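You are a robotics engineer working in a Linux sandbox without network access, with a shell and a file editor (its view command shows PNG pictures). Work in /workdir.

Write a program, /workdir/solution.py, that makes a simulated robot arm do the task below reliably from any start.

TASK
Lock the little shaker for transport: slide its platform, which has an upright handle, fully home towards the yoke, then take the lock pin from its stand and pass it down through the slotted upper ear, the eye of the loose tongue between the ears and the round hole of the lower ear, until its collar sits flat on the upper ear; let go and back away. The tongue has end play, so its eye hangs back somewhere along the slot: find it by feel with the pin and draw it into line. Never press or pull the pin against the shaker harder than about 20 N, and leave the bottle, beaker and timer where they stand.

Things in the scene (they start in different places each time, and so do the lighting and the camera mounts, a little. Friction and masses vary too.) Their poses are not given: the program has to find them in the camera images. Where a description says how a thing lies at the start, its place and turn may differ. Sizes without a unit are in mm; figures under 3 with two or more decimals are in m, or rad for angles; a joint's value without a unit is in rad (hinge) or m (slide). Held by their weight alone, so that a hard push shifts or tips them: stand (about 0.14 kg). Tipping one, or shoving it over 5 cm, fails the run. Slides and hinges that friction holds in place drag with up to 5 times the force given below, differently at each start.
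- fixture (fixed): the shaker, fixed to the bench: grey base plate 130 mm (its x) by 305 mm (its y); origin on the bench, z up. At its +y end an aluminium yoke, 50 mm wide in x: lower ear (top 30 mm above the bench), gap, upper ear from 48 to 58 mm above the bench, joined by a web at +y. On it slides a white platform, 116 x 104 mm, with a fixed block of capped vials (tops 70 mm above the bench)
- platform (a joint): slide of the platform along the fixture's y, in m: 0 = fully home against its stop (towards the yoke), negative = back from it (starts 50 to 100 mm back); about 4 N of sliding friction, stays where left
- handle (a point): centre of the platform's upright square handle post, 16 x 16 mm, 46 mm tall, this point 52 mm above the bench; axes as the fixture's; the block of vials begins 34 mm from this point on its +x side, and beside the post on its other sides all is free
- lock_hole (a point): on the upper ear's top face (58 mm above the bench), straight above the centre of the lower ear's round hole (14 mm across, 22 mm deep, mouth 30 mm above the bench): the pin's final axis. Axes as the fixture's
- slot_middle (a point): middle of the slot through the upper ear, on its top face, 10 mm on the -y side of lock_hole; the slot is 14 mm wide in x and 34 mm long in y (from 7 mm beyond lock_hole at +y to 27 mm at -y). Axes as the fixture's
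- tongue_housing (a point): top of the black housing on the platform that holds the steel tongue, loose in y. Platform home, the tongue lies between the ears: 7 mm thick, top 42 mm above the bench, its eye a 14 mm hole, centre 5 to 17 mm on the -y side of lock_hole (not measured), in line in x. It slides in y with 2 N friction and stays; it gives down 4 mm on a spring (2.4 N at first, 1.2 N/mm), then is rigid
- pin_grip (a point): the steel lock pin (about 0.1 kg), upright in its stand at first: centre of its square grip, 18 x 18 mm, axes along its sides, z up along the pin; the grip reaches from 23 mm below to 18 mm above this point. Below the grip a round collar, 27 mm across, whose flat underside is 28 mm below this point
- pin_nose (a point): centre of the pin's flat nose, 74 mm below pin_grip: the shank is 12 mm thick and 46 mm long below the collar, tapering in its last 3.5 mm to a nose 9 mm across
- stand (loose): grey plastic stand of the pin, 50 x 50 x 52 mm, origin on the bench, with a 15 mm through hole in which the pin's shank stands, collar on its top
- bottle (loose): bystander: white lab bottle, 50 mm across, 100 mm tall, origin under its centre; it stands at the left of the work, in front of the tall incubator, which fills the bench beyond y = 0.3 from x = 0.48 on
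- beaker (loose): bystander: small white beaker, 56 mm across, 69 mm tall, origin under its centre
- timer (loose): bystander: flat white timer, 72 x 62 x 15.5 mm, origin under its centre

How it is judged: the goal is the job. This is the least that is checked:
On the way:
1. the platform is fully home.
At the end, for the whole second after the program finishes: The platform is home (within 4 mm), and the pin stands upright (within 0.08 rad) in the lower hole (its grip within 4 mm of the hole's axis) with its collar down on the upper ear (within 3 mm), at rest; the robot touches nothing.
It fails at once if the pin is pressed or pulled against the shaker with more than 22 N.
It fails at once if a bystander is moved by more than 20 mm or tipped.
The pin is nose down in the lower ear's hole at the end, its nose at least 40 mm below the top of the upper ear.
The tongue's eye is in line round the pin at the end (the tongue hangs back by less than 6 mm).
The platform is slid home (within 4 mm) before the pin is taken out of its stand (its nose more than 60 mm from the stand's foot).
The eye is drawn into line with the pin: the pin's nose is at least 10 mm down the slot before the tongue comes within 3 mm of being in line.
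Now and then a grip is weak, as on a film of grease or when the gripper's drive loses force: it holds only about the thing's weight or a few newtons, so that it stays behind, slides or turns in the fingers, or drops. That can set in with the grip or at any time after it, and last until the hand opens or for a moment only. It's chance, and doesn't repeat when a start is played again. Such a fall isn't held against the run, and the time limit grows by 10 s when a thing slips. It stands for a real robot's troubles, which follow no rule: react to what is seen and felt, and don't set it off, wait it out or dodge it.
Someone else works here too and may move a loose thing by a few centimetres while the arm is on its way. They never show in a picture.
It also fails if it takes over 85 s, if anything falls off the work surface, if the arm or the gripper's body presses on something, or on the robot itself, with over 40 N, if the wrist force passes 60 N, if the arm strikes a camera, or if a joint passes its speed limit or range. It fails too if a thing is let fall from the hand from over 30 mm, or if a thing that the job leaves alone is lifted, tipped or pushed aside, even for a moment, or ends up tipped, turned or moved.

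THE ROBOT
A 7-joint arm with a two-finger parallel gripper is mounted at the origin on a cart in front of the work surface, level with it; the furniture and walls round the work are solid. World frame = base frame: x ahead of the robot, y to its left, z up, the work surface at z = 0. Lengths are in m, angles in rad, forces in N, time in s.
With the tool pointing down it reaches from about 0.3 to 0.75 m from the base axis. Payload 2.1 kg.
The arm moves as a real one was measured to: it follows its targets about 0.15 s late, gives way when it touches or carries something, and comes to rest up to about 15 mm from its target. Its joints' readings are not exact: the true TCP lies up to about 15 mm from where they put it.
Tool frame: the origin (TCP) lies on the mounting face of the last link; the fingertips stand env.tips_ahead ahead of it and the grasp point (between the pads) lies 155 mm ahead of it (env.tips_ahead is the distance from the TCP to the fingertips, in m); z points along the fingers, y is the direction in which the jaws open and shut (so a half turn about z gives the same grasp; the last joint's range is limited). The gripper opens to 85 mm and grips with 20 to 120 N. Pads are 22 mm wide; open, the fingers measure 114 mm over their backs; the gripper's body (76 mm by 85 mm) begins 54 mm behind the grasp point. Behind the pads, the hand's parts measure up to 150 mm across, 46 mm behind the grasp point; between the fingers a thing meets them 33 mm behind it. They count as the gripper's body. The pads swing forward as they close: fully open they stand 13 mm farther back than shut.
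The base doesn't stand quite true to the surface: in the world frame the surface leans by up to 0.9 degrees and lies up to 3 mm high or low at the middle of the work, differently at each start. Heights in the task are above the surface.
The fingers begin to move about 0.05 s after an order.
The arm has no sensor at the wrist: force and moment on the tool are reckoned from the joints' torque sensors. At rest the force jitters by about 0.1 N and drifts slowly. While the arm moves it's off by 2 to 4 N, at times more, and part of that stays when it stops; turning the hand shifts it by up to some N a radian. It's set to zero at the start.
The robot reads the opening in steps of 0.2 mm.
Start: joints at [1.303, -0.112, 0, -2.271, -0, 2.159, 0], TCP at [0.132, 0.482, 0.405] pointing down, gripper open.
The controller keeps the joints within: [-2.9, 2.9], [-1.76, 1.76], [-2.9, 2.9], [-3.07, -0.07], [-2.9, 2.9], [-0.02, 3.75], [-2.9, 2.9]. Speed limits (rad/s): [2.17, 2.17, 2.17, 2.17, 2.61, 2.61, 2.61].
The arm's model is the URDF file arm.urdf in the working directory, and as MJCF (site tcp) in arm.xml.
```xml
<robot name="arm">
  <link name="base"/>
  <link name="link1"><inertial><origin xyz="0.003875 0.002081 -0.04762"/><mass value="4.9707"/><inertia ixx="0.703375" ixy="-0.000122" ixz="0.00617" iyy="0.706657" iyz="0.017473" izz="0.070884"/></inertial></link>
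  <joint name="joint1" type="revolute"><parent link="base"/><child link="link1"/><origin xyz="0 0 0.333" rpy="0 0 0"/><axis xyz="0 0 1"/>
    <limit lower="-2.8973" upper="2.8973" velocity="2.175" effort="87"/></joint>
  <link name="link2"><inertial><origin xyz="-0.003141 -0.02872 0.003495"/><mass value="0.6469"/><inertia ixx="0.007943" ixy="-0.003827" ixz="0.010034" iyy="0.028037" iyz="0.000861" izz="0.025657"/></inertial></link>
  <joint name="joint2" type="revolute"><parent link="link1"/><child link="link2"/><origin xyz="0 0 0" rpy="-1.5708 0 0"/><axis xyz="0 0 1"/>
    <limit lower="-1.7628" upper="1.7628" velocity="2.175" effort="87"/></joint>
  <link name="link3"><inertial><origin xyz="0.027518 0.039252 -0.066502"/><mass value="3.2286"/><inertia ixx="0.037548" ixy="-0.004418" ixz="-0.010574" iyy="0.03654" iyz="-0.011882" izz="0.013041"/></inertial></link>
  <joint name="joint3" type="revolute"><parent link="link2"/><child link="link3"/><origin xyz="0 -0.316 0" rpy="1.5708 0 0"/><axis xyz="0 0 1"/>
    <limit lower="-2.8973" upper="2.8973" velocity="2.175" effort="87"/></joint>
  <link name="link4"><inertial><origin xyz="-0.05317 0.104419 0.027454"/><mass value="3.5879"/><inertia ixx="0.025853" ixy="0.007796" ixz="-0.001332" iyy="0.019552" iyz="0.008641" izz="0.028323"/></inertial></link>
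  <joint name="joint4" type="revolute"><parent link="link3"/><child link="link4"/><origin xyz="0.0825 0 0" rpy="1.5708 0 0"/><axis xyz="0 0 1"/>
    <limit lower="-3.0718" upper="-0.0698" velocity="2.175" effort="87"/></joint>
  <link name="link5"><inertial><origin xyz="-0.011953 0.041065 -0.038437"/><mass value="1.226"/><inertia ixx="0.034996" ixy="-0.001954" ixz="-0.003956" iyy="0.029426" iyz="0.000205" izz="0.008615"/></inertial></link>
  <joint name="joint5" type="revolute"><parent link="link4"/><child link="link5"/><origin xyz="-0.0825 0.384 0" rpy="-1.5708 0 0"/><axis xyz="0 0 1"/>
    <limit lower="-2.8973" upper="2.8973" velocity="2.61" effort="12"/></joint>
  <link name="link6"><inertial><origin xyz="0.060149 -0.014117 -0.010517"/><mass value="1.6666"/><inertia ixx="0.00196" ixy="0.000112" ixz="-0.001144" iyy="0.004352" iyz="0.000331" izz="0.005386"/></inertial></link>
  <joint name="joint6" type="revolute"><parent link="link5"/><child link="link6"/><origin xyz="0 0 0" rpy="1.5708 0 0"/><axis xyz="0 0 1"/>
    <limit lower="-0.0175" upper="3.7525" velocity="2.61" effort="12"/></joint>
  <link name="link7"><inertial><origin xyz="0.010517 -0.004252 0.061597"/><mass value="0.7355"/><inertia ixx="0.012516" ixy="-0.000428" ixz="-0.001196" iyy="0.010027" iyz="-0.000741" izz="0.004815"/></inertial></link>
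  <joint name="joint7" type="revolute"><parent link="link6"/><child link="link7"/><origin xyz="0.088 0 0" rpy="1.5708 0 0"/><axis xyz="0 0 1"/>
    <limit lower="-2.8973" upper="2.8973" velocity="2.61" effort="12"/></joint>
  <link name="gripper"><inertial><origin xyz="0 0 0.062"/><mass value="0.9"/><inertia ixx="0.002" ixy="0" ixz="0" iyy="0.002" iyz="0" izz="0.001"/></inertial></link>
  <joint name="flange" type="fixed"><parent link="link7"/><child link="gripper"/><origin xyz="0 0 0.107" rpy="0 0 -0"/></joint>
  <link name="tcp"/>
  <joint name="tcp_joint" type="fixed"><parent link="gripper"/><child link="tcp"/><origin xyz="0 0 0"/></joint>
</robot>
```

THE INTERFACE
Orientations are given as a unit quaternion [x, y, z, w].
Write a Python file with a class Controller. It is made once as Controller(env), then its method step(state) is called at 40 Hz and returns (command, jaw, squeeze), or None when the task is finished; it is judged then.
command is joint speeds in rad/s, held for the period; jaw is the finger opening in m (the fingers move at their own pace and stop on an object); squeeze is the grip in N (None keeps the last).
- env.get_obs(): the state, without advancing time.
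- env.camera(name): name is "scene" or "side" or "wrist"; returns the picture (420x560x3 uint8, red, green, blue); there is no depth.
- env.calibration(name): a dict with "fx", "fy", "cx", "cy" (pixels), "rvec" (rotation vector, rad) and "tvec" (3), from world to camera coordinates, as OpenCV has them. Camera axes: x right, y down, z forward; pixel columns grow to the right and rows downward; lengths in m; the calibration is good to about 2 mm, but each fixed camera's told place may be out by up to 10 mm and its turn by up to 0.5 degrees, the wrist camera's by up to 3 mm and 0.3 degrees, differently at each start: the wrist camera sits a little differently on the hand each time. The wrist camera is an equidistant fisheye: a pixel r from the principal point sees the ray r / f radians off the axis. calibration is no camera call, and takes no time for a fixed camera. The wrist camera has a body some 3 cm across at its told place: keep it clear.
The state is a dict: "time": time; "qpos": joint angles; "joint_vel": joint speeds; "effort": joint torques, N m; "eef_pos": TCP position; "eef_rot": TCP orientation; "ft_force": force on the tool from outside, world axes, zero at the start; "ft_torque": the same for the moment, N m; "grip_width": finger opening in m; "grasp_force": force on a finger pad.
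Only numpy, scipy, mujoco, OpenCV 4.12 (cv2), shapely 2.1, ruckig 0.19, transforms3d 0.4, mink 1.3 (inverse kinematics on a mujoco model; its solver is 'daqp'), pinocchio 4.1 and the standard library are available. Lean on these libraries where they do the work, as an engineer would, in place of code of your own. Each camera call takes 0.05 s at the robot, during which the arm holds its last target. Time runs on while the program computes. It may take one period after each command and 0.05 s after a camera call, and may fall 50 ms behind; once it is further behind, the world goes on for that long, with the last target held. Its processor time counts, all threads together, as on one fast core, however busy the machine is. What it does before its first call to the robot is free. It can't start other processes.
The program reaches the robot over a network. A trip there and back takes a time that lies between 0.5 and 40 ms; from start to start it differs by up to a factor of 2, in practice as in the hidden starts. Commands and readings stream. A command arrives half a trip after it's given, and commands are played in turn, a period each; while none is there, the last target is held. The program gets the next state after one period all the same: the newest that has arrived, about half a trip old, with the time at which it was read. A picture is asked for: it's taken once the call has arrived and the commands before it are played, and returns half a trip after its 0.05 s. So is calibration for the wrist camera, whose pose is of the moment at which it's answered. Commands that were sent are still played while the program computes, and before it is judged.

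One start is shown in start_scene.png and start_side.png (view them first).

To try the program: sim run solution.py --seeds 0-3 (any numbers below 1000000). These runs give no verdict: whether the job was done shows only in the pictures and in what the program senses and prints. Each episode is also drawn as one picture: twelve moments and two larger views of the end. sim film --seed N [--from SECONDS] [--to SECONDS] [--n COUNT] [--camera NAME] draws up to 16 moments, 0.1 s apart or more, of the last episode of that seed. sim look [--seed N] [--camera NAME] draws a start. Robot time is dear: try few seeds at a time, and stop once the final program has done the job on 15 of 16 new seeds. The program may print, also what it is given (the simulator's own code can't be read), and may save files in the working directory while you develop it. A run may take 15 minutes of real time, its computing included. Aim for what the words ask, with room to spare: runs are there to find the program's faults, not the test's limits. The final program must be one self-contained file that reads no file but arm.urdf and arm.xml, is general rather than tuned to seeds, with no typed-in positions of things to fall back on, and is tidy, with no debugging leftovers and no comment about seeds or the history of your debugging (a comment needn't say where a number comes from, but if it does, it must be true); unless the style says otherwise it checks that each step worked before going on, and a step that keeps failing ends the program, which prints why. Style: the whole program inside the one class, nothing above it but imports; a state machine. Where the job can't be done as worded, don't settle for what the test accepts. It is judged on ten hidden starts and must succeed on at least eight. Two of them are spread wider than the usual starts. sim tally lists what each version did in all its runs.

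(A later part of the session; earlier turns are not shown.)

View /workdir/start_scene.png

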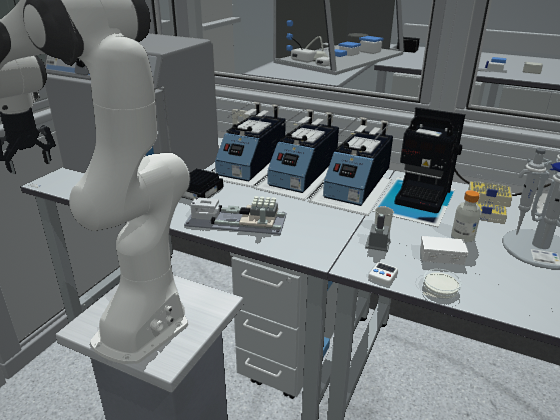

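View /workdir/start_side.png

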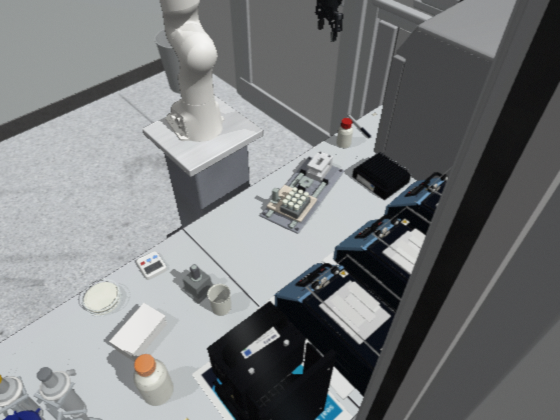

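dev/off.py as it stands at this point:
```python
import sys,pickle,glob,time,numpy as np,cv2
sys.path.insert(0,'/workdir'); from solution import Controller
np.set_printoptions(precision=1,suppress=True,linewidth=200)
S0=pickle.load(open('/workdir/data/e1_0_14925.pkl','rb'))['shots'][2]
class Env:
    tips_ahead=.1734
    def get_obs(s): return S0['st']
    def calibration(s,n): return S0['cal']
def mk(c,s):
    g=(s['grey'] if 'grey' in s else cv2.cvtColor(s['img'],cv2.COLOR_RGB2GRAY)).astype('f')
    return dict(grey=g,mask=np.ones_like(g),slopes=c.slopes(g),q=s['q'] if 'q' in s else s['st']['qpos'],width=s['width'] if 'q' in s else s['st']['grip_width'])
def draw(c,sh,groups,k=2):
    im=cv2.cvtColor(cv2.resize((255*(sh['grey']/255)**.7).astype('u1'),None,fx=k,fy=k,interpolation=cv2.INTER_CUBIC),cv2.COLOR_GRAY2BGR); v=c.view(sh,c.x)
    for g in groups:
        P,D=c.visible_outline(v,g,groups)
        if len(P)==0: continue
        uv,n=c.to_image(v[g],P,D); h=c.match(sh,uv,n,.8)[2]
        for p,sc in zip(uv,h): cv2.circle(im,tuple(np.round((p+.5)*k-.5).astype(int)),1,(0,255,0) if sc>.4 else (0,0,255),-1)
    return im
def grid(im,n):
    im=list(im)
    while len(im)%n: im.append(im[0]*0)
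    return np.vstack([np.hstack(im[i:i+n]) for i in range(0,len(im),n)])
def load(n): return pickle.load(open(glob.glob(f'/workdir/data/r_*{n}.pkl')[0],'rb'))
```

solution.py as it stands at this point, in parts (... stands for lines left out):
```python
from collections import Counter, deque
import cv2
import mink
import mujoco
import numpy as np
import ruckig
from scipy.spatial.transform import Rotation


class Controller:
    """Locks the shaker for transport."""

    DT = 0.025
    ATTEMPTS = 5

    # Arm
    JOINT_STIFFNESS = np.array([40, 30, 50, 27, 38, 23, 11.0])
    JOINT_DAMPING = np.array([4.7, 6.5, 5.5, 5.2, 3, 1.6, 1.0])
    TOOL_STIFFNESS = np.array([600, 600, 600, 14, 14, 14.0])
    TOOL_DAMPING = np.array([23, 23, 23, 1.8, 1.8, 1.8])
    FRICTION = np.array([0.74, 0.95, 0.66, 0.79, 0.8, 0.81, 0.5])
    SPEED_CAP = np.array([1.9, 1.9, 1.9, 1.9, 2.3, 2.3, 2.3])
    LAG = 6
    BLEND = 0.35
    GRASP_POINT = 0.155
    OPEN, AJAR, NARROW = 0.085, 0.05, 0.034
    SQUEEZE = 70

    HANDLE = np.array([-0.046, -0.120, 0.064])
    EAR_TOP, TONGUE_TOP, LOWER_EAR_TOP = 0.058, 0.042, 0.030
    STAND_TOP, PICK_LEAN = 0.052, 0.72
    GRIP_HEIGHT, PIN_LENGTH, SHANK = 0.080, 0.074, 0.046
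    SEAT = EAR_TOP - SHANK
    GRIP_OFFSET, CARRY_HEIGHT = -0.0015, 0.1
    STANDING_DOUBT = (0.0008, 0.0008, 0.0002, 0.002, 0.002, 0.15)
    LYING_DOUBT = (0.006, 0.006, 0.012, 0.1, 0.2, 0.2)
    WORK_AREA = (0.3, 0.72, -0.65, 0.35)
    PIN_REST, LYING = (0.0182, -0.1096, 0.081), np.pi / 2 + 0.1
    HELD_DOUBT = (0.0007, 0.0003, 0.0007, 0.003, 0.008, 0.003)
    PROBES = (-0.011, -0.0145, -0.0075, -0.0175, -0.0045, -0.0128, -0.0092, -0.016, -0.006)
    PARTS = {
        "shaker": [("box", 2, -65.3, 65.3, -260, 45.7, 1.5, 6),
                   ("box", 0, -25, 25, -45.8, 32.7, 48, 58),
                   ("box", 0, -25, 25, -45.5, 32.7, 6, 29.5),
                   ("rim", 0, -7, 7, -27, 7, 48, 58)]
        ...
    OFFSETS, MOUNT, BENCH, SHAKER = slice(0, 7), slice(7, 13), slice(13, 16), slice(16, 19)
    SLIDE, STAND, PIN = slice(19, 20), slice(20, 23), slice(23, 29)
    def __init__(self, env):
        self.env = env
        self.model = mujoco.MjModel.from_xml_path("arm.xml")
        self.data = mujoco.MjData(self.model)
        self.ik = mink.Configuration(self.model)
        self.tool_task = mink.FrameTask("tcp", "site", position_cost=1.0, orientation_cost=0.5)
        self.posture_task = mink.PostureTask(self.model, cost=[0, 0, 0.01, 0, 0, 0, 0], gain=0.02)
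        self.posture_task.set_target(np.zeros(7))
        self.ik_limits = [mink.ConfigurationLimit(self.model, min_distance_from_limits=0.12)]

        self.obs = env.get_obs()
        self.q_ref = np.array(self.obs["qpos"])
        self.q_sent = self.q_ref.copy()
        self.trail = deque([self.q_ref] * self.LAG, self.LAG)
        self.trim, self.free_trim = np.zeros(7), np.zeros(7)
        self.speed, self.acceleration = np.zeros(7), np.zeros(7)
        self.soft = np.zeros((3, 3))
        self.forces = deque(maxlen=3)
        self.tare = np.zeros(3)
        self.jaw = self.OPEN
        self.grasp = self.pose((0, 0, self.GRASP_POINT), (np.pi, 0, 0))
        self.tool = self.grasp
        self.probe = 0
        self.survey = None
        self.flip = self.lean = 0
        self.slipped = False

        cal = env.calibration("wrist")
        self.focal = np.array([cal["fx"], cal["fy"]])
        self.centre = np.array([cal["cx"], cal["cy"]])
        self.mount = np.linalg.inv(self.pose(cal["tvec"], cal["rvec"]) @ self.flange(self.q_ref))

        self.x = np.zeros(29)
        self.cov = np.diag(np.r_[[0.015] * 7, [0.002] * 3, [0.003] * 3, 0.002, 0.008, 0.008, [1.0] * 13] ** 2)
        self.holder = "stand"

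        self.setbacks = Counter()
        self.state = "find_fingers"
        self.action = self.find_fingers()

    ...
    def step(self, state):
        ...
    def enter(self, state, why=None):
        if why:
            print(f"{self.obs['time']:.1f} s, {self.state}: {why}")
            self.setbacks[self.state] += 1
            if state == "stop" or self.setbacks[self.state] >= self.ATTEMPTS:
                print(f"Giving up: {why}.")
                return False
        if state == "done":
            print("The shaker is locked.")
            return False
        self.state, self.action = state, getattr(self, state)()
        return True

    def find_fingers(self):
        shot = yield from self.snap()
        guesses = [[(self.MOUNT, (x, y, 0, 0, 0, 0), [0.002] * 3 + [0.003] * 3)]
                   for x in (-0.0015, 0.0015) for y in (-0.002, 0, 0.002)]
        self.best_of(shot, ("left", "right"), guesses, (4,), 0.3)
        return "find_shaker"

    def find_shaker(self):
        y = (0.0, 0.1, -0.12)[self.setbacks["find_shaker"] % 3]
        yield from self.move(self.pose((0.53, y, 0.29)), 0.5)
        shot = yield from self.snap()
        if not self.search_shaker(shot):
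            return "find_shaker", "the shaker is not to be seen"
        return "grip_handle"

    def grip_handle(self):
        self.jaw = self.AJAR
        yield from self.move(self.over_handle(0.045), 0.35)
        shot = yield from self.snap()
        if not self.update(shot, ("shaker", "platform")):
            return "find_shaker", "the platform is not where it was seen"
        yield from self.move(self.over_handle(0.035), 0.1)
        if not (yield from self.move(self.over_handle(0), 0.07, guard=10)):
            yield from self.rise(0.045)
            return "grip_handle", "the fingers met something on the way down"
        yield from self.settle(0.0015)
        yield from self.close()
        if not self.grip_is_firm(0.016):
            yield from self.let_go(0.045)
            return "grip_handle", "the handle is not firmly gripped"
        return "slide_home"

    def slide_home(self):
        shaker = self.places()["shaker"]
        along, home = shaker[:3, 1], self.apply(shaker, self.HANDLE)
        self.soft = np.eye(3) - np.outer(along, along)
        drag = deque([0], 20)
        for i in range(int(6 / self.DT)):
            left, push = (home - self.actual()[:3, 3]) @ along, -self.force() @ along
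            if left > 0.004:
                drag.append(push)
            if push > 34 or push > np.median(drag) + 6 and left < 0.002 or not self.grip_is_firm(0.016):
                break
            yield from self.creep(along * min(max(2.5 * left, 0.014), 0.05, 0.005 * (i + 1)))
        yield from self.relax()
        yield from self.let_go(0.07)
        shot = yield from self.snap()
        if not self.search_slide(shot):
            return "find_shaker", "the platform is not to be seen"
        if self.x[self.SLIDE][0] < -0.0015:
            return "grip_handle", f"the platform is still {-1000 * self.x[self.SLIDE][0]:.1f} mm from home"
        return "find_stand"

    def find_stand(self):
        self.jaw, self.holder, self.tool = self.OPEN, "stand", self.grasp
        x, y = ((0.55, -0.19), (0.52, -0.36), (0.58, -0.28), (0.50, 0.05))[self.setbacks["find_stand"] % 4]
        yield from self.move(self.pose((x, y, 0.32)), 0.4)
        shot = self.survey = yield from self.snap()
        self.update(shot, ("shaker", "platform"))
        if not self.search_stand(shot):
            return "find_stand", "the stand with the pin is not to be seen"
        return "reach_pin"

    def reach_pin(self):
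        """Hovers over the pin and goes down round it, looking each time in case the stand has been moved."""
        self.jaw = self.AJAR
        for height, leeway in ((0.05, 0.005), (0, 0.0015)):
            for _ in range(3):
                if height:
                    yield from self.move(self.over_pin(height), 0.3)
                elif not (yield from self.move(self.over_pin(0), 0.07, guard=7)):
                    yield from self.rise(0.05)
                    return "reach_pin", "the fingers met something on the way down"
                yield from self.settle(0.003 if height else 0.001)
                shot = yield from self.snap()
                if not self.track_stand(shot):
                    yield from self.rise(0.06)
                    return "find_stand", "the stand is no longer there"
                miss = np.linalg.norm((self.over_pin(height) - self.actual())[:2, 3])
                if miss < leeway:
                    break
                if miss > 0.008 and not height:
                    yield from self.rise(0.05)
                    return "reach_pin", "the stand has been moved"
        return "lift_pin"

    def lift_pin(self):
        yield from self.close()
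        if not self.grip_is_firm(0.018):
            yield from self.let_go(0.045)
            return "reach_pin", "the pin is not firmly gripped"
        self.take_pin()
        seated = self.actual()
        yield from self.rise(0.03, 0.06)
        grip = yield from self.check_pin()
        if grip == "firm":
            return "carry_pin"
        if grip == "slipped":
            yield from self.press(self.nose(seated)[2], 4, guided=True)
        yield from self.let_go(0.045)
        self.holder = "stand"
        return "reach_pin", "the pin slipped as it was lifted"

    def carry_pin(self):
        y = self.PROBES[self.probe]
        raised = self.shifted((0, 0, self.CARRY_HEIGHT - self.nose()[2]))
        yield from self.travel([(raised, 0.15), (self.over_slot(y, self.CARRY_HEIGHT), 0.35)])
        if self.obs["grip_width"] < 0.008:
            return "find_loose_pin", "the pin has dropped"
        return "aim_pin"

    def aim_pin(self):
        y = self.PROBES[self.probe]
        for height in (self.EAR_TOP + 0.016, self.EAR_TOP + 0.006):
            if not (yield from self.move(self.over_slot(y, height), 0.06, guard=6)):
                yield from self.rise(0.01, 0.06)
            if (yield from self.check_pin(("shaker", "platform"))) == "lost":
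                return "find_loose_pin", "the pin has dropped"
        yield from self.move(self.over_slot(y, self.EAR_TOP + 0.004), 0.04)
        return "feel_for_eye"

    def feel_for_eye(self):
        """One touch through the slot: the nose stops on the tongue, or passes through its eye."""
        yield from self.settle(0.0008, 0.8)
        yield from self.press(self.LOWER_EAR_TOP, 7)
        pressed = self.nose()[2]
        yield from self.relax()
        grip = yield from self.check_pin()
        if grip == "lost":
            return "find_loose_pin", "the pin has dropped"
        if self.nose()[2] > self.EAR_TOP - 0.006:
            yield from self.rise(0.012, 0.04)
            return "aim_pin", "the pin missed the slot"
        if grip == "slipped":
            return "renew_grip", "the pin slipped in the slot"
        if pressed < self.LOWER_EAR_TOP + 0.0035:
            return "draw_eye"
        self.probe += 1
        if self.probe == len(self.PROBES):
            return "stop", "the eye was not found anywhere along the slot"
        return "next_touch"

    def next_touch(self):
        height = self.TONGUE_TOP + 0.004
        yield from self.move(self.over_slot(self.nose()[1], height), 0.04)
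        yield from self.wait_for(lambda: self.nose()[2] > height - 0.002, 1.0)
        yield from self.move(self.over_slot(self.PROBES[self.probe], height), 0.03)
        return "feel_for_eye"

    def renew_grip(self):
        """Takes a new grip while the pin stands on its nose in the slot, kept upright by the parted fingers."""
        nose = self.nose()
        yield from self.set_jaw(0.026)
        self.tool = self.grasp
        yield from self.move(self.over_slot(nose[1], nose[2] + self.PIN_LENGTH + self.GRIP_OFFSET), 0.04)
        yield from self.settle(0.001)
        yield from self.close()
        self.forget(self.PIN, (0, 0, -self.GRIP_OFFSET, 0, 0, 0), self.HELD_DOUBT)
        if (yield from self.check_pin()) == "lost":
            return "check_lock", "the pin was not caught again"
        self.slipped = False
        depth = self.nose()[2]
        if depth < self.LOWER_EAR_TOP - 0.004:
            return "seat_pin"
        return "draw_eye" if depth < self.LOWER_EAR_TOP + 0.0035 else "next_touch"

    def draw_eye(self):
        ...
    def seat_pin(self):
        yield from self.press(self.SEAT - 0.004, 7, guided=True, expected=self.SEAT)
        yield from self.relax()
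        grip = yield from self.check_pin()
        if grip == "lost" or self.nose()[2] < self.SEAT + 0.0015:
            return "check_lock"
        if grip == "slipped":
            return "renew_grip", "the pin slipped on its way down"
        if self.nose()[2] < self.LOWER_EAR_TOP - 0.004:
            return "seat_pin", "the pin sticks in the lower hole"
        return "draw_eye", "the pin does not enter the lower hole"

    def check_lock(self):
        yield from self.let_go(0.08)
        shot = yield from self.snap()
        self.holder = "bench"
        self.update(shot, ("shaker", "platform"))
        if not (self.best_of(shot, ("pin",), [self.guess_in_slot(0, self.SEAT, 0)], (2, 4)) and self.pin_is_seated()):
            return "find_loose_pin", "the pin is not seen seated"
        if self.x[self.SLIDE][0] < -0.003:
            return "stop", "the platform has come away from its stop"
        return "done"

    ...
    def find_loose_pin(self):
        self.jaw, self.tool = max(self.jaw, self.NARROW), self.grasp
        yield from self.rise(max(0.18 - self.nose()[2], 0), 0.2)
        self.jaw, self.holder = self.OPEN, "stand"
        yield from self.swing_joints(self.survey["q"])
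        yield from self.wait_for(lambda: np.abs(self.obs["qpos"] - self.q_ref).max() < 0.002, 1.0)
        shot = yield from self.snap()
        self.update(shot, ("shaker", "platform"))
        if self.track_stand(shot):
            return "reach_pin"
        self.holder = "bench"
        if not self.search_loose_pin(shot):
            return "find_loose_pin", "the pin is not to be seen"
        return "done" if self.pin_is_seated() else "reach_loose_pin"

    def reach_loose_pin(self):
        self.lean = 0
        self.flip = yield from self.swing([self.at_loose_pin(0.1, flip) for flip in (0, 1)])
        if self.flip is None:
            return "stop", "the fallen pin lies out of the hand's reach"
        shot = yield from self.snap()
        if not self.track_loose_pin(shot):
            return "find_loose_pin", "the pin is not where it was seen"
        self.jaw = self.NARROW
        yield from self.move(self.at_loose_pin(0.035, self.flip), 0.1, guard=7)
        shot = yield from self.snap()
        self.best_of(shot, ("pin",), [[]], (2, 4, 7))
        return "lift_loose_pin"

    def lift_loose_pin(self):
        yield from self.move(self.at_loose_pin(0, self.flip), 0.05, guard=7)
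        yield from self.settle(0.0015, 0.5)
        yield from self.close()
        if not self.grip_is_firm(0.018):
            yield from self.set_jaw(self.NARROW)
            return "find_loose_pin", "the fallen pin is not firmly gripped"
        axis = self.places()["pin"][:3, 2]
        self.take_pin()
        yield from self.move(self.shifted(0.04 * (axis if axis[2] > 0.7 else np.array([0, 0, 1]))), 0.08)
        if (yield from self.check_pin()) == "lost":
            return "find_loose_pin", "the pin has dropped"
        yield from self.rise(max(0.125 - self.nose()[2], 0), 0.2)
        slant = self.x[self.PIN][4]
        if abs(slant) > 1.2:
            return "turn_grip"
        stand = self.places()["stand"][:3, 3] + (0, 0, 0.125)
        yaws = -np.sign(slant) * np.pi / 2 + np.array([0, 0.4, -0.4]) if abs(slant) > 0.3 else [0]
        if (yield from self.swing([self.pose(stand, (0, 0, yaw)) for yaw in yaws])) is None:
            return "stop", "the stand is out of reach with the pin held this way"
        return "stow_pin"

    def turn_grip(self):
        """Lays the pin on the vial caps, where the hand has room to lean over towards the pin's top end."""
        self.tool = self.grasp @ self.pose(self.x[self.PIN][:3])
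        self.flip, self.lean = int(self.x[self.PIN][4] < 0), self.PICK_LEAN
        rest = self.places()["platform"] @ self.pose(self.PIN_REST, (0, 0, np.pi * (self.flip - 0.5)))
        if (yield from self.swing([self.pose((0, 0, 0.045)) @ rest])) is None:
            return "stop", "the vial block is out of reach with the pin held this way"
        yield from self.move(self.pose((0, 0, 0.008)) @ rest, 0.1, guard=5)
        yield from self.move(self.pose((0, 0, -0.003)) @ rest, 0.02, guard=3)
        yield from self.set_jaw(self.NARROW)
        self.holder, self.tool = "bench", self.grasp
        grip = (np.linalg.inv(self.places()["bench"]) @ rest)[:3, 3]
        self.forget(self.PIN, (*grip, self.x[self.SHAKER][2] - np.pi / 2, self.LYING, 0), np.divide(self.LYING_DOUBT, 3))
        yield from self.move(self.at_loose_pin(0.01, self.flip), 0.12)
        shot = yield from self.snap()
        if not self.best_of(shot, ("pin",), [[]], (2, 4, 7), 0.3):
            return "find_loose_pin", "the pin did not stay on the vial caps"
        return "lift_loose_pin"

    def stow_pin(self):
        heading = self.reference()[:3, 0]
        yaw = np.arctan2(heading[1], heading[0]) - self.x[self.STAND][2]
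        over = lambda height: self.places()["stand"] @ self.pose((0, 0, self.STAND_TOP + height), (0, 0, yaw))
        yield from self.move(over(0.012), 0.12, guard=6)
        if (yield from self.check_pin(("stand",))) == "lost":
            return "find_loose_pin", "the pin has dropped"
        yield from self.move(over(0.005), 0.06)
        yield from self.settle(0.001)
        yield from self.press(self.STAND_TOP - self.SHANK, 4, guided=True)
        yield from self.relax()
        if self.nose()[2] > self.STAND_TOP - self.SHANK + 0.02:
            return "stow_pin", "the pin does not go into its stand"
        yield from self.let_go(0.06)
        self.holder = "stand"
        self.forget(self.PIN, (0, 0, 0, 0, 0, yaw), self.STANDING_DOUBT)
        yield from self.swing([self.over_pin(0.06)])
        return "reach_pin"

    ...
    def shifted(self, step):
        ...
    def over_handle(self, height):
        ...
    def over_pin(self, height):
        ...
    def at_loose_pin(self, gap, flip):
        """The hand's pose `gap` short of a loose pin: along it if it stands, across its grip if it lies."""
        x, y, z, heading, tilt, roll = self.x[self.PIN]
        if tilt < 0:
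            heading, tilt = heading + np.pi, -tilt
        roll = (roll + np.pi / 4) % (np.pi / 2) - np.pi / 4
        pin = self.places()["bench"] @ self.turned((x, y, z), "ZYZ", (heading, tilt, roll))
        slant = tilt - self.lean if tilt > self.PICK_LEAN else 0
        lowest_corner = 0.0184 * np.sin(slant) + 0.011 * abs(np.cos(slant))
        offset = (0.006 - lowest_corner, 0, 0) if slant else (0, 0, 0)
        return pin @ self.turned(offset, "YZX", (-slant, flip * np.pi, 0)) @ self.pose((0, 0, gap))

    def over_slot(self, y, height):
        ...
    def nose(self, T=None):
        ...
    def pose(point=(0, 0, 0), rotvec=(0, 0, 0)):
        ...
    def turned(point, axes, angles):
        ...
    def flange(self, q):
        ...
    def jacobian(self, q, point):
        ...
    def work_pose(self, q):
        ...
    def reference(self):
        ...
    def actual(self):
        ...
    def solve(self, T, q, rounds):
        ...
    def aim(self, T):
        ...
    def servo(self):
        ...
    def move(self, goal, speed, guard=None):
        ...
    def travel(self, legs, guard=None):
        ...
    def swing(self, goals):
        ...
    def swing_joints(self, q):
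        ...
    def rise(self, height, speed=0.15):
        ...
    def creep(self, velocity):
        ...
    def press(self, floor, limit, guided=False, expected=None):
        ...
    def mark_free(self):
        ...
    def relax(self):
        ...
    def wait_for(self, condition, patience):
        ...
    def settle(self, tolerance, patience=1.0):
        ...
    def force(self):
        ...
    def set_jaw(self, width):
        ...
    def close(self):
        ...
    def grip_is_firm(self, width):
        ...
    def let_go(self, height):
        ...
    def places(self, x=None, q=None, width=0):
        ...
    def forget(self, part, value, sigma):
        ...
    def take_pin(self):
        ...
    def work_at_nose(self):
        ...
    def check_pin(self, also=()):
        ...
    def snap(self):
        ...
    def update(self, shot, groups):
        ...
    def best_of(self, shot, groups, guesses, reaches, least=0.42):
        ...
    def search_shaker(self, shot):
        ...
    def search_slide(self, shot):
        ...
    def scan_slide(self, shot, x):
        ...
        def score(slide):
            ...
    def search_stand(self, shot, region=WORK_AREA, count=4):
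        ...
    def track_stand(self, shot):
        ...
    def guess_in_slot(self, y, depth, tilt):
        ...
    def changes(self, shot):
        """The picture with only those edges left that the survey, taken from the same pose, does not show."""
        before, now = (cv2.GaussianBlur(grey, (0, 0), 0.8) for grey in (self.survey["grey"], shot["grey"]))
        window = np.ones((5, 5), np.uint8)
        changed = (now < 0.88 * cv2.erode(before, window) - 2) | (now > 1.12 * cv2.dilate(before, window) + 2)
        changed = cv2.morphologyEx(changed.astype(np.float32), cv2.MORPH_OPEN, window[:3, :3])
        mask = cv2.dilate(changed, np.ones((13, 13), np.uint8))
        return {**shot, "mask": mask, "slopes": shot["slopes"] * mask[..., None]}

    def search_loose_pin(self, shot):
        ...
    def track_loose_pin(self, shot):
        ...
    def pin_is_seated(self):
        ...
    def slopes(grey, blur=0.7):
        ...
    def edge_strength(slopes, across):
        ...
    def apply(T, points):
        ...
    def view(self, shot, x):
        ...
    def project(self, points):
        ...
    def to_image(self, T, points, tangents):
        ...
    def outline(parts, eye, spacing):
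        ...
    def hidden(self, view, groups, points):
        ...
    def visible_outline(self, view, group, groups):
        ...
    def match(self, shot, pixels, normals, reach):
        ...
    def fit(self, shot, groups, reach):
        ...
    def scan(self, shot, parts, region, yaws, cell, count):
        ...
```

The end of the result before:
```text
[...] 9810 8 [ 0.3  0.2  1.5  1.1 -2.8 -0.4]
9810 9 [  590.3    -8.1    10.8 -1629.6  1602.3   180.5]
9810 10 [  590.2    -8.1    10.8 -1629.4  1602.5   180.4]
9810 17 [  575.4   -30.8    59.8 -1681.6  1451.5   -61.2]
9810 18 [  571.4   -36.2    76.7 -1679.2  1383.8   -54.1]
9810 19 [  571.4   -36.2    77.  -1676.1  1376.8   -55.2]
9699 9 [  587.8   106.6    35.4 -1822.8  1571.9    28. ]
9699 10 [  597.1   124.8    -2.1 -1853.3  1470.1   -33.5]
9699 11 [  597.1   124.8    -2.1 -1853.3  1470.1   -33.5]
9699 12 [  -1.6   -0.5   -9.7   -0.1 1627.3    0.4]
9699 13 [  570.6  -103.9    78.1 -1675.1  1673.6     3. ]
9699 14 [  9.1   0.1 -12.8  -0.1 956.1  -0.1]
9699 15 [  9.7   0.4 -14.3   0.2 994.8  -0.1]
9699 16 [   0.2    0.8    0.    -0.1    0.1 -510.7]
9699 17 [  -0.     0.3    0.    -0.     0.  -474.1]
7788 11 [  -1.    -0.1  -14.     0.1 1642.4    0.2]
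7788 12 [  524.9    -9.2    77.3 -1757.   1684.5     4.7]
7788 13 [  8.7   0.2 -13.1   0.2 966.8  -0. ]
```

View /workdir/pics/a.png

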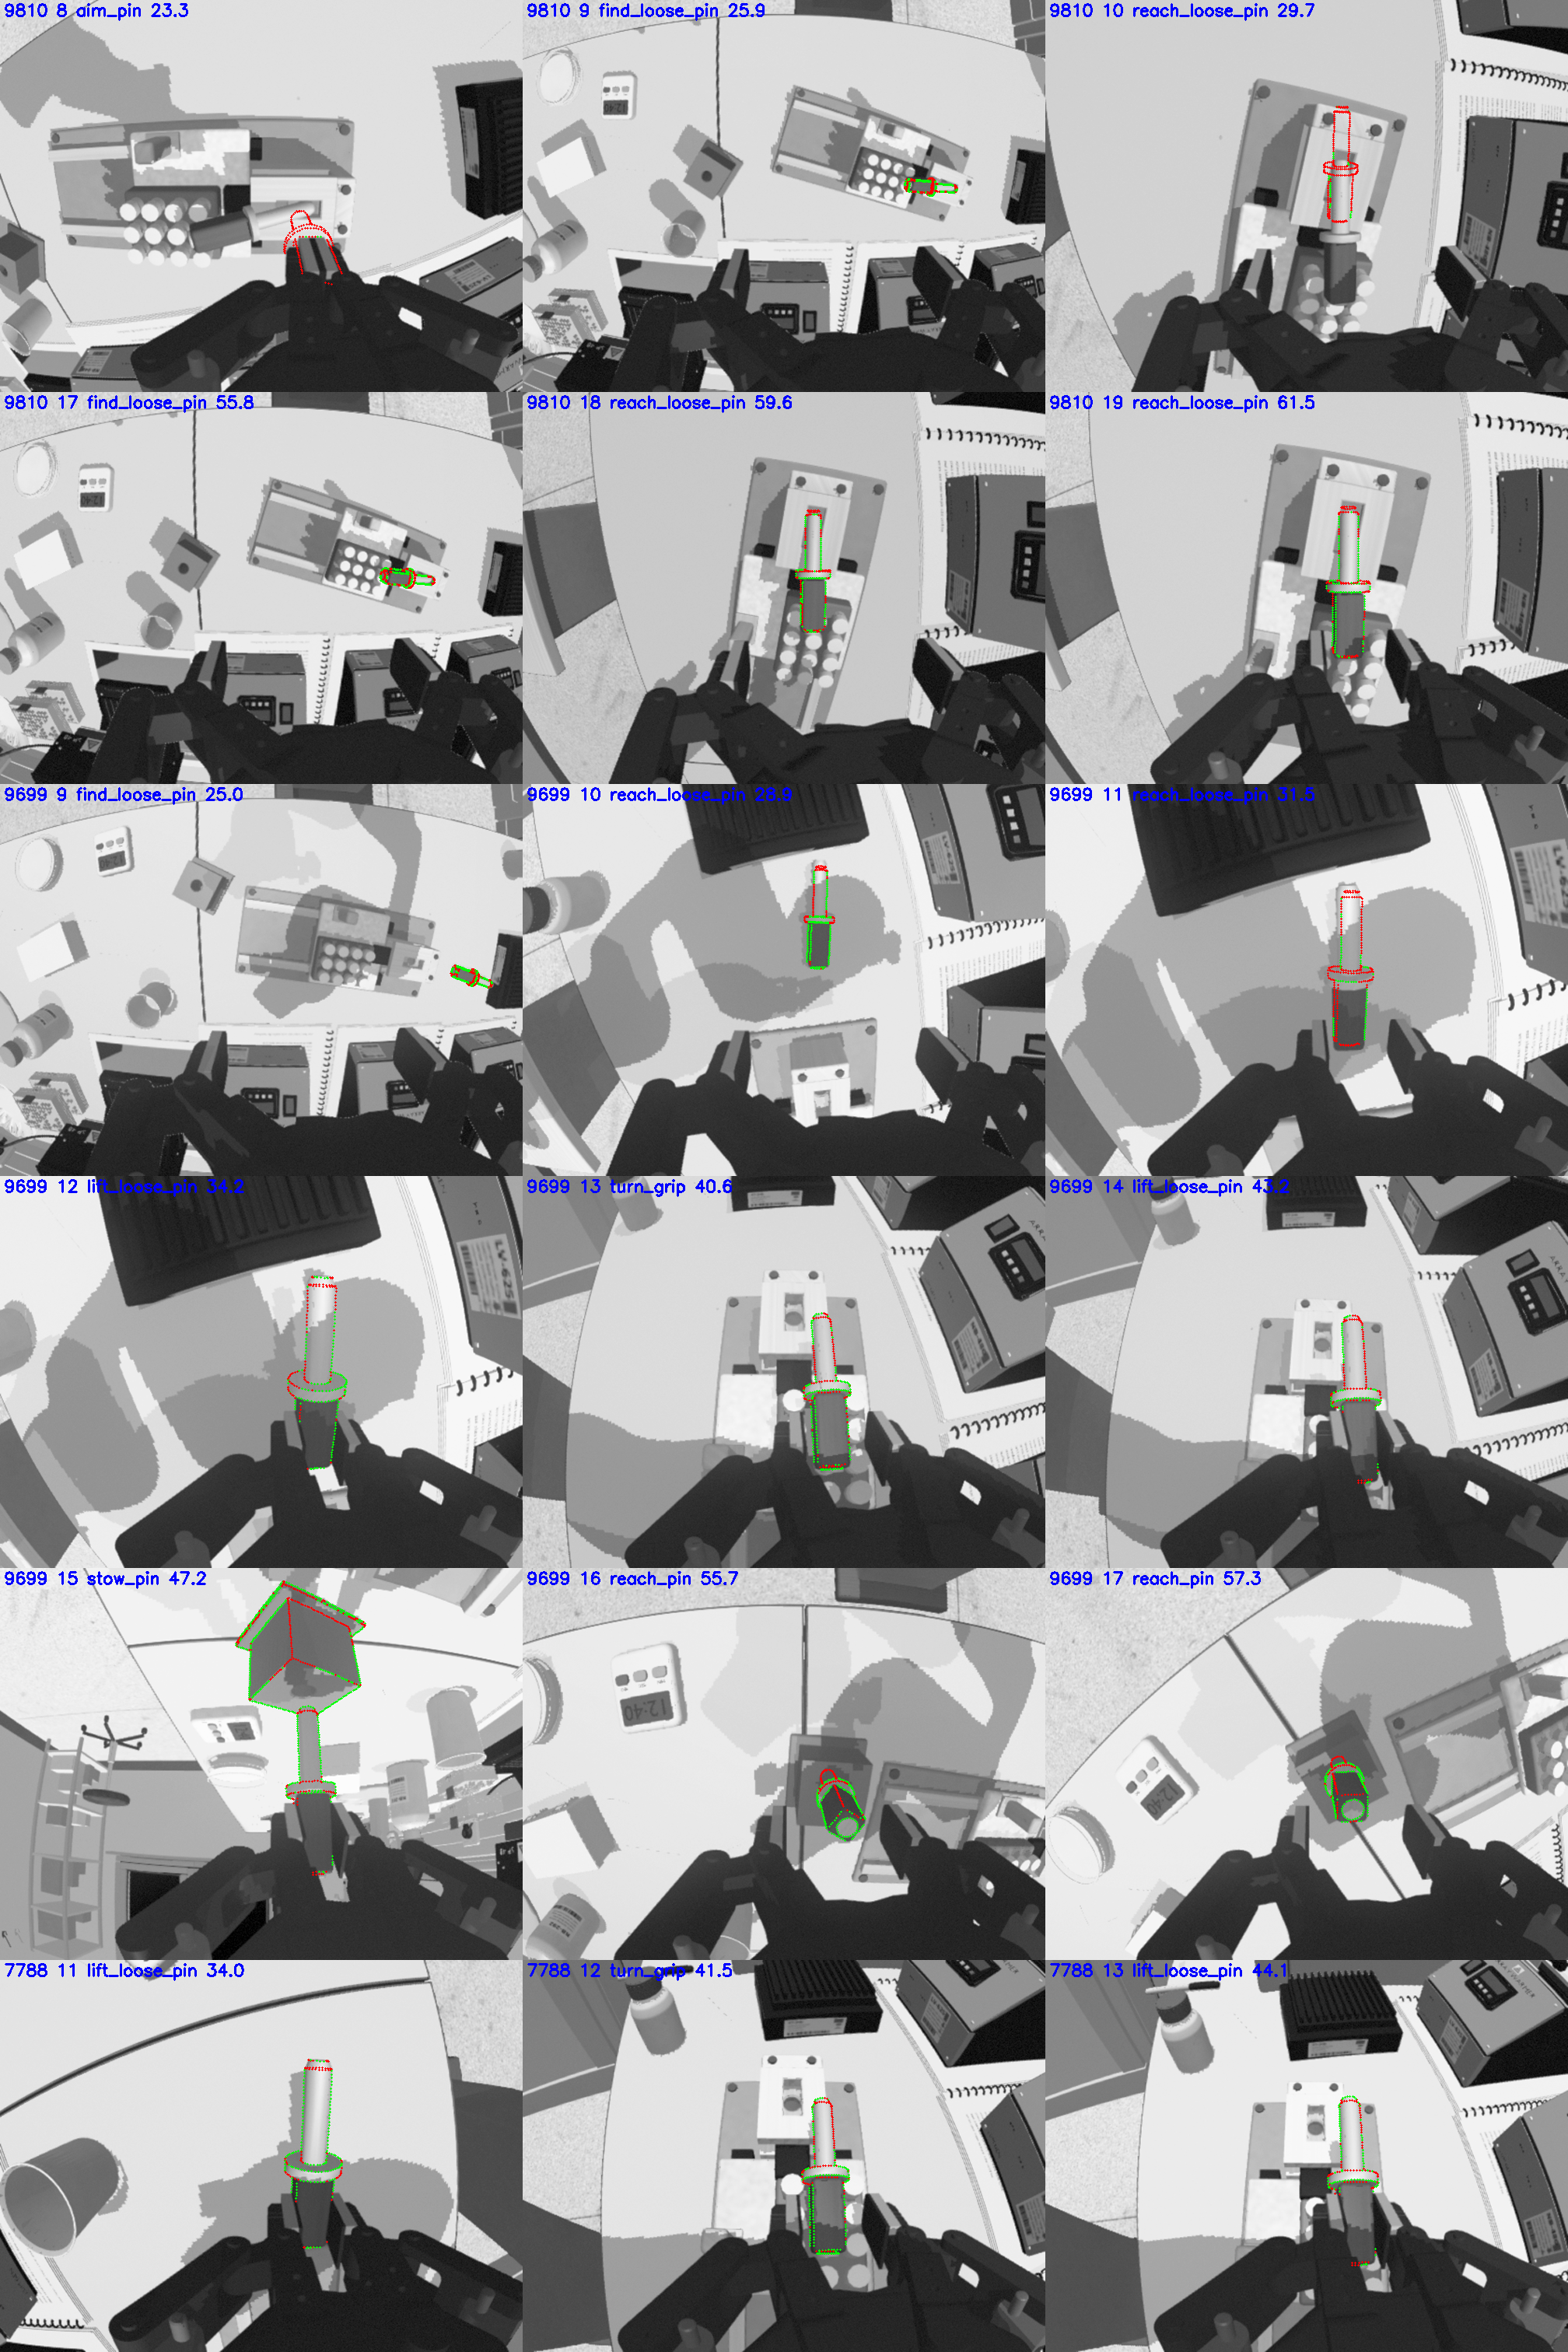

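```bash
cd /workdir; cat > solution.py <<'E'
from collections import Counter, deque

import cv2
import mink
import mujoco
import numpy as np
import ruckig
from scipy.spatial.transform import Rotation


class Controller:
    """Locks the shaker for transport.

    A state machine: each state is a generator that yields once a control period and returns the
    next state's name, together with a reason if the step did not work.

    Seeing: outlines of simple models are fitted to the edges in wrist pictures. Each fit updates one
    running estimate of the joints' reading errors, the camera's mount and the places of the things.

    Moving: goals are poses (z up) of the work frame, which is the grasp point while the hand is
    empty and the pin's nose while it holds the pin. The shaker's frame has its origin on the bench
    under the lock hole.
    """

    DT = 0.025
    ATTEMPTS = 5  # setbacks in one state that end the program

    # The arm, modelled as springs and dampers between its targets and its joints, with dry friction.
    JOINT_STIFFNESS = np.array([40, 30, 50, 27, 38, 23, 11.0])
    JOINT_DAMPING = np.array([4.7, 6.5, 5.5, 5.2, 3, 1.6, 1.0])
    TOOL_STIFFNESS = np.array([600, 600, 600, 14, 14, 14.0])
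    TOOL_DAMPING = np.array([23, 23, 23, 1.8, 1.8, 1.8])
    FRICTION = np.array([0.74, 0.95, 0.66, 0.79, 0.8, 0.81, 0.5])
    SPEED_CAP = np.array([1.9, 1.9, 1.9, 1.9, 2.3, 2.3, 2.3])
    LAG = 6  # periods by which the arm follows late
    BLEND = 0.35  # seconds by which the legs of a path overlap

    GRASP_POINT = 0.155
    OPEN, AJAR, NARROW, PARTED = 0.085, 0.05, 0.034, 0.026
    SQUEEZE = 70

    # The shaker, in its own frame, with the platform home.
    HANDLE, HANDLE_WIDTH = np.array([-0.046, -0.120, 0.064]), 0.016
    EAR_TOP, TONGUE_TOP, LOWER_EAR_TOP = 0.058, 0.042, 0.030
    TOUCHES = (-0.011, -0.007, -0.015, -0.009, -0.013, -0.005, -0.017)  # where to feel for the eye
    PIN_REST = (0.0182, -0.1096, 0.081)  # the pin's grip when the pin is laid on the vial caps

    # The pin and its stand.
    PIN_LENGTH, SHANK, GRIP_WIDTH = 0.074, 0.046, 0.018
    STAND_TOP, GRIP_HEIGHT = 0.052, 0.080
    GRIP_OFFSET = -0.0015  # grasp point above the middle of the grip
    CARRY_HEIGHT = 0.11  # of the nose
    SEAT = EAR_TOP - SHANK  # the nose's height with the collar on the upper ear
    IN_EYE = LOWER_EAR_TOP + 0.004  # a nose lower than this has passed through the tongue
    IN_HOLE = LOWER_EAR_TOP - 0.004
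    LYING = np.pi / 2 + 0.1  # tilt of a pin that lies on a flat surface
    PICK_LEAN = 0.72  # lean of the hand that takes a lying pin in order to stand it up

    WORK_AREA = (0.3, 0.72, -0.65, 0.35)

    # Models for edge matching: kind, edge radius, then the ranges in x, y and z, in mm.
    # A "rim" is the mouth of a hole, a "disc" shows its top circle only, a "screen" only hides things.
    PARTS = {
        "shaker": [("box", 2, -65.3, 65.3, -260, 45.7, 1.5, 6),
                   ("box", 0, -25, 25, -45.8, 32.7, 48, 58),
                   ("box", 0, -25, 25, -45.5, 32.7, 6, 29.5),
                   ("rim", 0, -7, 7, -27, 7, 48, 58)]
        + [("box", 0, x - 5.6, x + 5.6, -256, -48, 6, 17) for x in (-40, 40)]
        + [("box", 1, x - 9, x + 9, -48.2, -37.6, 6, 23.6) for x in (-40, 40)]
        + [("disc", 0, x - 5, x + 5, y - 5, y + 5, 6, 10.3) for x in (-57, 57) for y in (-250, 35)]
        + [("disc", 0, x - 4.2, x + 4.2, 20.8, 29.2, 58, 60) for x in (-16, 16)],
        "platform": [("box", 2, -57.8, 57.8, -152, -48.2, 22.5, 27.6),
                     ("box", 3, -53.8, -37.8, -128, -112, 30, 74.5),
                     ("box", 3, -12, 48.4, -152.1, -72, 28, 50),
                     ("box", 2, -12.7, 12.7, -69, -39.3, 28, 43.8)]
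        + [("disc", 0, x - 6.8, x + 6.8, y - 6.8, y + 6.8, 62, 69.8)
           for x in (-0.8, 18.2, 37.1) for y in (-140.1, -121.5, -102.7, -84.1)],
        "stand": [("box", 0, -33.2, 33.2, -33.2, 33.2, 0, 3),
                  ("box", 0, -25, 25, -25, 25, 3, 52)],
        "pin": [("disc", 0, -6.2, 6.2, -6.2, 6.2, 17.5, 18.8),
                ("box", 2.5, -9.1, 9.1, -9.1, 9.1, -23.3, 17.5),
                ("rod", 0, -13.4, 13.4, -13.4, 13.4, -28, -23),
                ("rod", 0, -6, 6, -6, 6, -70.5, -28),
                ("disc", 0, -4.5, 4.5, -4.5, 4.5, -75, -74)],
        "left": [("box", 0, -10.5, 11.3, 0.1, 6.7, -37, -3),
                 ("screen", 0, -7.5, 7.5, 6.7, 14, -45, -7),
                 ("screen", 0, -14, 14, 2, 40, -100, -46)],
        "right": [("box", 0, -10.5, 11.3, -6.7, -0.1, -37, -3),
                  ("screen", 0, -7.5, 7.5, -14, -6.7, -45, -7),
                  ("screen", 0, -14, 14, -40, -2, -100, -46)],
        "hand": [("screen", 0, -30, 30, -75, 75, 0, 80)],
    }
    FINGERS, MACHINE = ("left", "right"), ("shaker", "platform")

    # Layout of the estimate, and standard deviations for parts of it.
    OFFSETS = slice(0, 7)  # errors of the joints' readings
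    MOUNT = slice(7, 13)  # shift and turn of the camera from its told place
    BENCH = slice(13, 16)  # height and lean
    SHAKER, SLIDE, STAND = slice(16, 19), slice(19, 20), slice(20, 23)  # x, y, yaw; travel; x, y, yaw
    PIN = slice(23, 29)  # place and Euler angles in its holder: the stand, the hand or the bench
    MOUNT_DOUBT = (0.002, 0.002, 0.002, 0.003, 0.003, 0.003)
    STANDING_DOUBT = (0.0008, 0.0008, 0.0002, 0.002, 0.002, 0.15)
    HELD_DOUBT = (0.0007, 0.0003, 0.0007, 0.003, 0.008, 0.003)
    SLIPPED_DOUBT = (0.003, 0.0004, 0.005, 0.005, 0.08, 0.005)
    LYING_DOUBT = (0.003, 0.003, 0.004, 0.06, 0.08, 0.15)

    def __init__(self, env):
        self.env = env
        self.model = mujoco.MjModel.from_xml_path("arm.xml")
        self.data = mujoco.MjData(self.model)
        self.ik = mink.Configuration(self.model)
        self.tool_task = mink.FrameTask("tcp", "site", position_cost=1.0, orientation_cost=0.5)
        self.posture_task = mink.PostureTask(self.model, cost=[0, 0, 0.01, 0, 0, 0, 0], gain=0.02)
        self.posture_task.set_target(np.zeros(7))
        self.ik_limits = [mink.ConfigurationLimit(self.model, min_distance_from_limits=0.12)]

        self.obs = env.get_obs()
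        self.q_ref = np.array(self.obs["qpos"])  # where the joints' readings should be
        self.q_sent = self.q_ref.copy()  # the arm's own target
        self.trail = deque([self.q_ref] * self.LAG, self.LAG)
        self.speed, self.acceleration = np.zeros(7), np.zeros(7)
        self.trim, self.free_trim = np.zeros(7), np.zeros(7)
        self.soft = np.zeros((3, 3))  # projection on the directions in which the arm is left to give way
        self.forces, self.tare = deque(maxlen=3), np.zeros(3)
        self.jaw = self.OPEN
        self.grasp = self.pose((0, 0, self.GRASP_POINT), (np.pi, 0, 0))
        self.tool = self.grasp  # the work frame, seen from the flange

        camera = env.calibration("wrist")
        self.focal = np.array([camera["fx"], camera["fy"]])
        self.centre = np.array([camera["cx"], camera["cy"]])
        self.mount = np.linalg.inv(self.pose(camera["tvec"], camera["rvec"]) @ self.flange(self.q_ref))
        self.x = np.zeros(29)
        self.cov = np.diag(np.r_[[0.015] * 7, self.MOUNT_DOUBT, 0.002, 0.008, 0.008, [1.0] * 13] ** 2)
        self.holder = "stand"
        self.survey = None  # the picture in which the stand was found
        self.slipped = False
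        self.touch = 0
        self.flip = self.lean = 0  # how the hand takes a loose pin

        self.setbacks = Counter()
        self.state, self.action = "find_fingers", self.find_fingers()

    def step(self, state):
        self.obs = state
        self.forces.append(np.array(state["ft_force"]))
        while True:
            try:
                next(self.action)
                return self.servo(), self.jaw, self.SQUEEZE
            except StopIteration as end:
                outcome = end.value if isinstance(end.value, tuple) else (end.value,)
                if not self.enter(*outcome):
                    return None

    def enter(self, state, why=None):
        """Goes on to the next state. Returns False when the program is over."""
        if why:
            print(f"{self.obs['time']:.1f} s, {self.state}: {why}")
            self.setbacks[self.state] += 1
            if state == "stop" or self.setbacks[self.state] >= self.ATTEMPTS:
                print(f"Giving up, the shaker is not locked: {why}.")
                return False
        if state == "done":
            print("The shaker is locked.")
            return False
        self.state, self.action = state, getattr(self, state)()
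        return True

    # ------------------------------------------------------------------ states: the platform

    def find_fingers(self):
        """Finds how the camera sits on the hand from where it sees the finger pads."""
        shot = yield from self.snap()
        guesses = [[(self.MOUNT, (x, y, 0, 0, 0, 0), self.MOUNT_DOUBT)]
                   for x in (-0.0015, 0.0015) for y in (-0.002, 0, 0.002)]
        if not self.best_of(shot, self.FINGERS, guesses, (4,), 0.3):
            return "find_shaker", "the finger pads are hard to see; going on with the camera's told place"
        return "find_shaker"

    def find_shaker(self):
        x, y = ((0.53, 0), (0.56, 0.08), (0.53, -0.12))[self.setbacks["find_shaker"] % 3]
        yield from self.move(self.pose((x, y, 0.29)), 0.5)
        shot = yield from self.snap()
        if not self.search_shaker(shot):
            return "find_shaker", "the shaker is not to be seen"
        return "grip_handle"

    def grip_handle(self):
        self.jaw = self.AJAR
        yield from self.move(self.over_handle(0.05), 0.35)
        shot = yield from self.snap()
        if not self.update(shot, self.MACHINE):
            return "find_shaker", "the platform is not where it was seen"
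        yield from self.move(self.over_handle(0.035), 0.1)
        if not (yield from self.move(self.over_handle(0), 0.07, guard=10)):
            yield from self.rise(0.045)
            return "grip_handle", "the fingers met something on the way down"
        yield from self.settle(0.0015)
        yield from self.close()
        if not self.grip_is_firm(self.HANDLE_WIDTH):
            yield from self.let_go(0.045)
            return "grip_handle", "the handle is not firmly gripped"
        return "slide_home"

    def slide_home(self):
        """Pushes until the stop is felt above the slide's drag, then looks whether the platform is home."""
        shaker = self.places()["shaker"]
        along, home = shaker[:3, 1], self.apply(shaker, self.HANDLE)
        self.soft = np.eye(3) - np.outer(along, along)
        drag = deque([0], 20)
        for i in range(int(6 / self.DT)):
            left, push = (home - self.actual()[:3, 3]) @ along, -self.force() @ along
            if left > 0.004:
                drag.append(push)
            at_stop = left < 0.002 and push > np.median(drag) + 6
            if at_stop or push > 34 or not self.grip_is_firm(self.HANDLE_WIDTH):
                break
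            yield from self.creep(along * min(max(2.5 * left, 0.014), 0.05, 0.005 * (i + 1)))
        yield from self.relax()
        yield from self.let_go(0.07)
        shot = yield from self.snap()
        if not self.search_slide(shot):
            return "find_shaker", "the platform is not to be seen"
        if self.x[self.SLIDE][0] < -0.0015:
            return "grip_handle", f"the platform is still {-1000 * self.x[self.SLIDE][0]:.1f} mm from home"
        return "find_stand"

    # ------------------------------------------------------------------ states: fetching the pin

    def find_stand(self):
        self.jaw = self.OPEN
        x, y = ((0.55, -0.19), (0.52, -0.36), (0.58, -0.28), (0.50, 0.05))[self.setbacks["find_stand"] % 4]
        yield from self.move(self.pose((x, y, 0.32)), 0.4)
        self.survey = yield from self.snap()
        self.update(self.survey, self.MACHINE)
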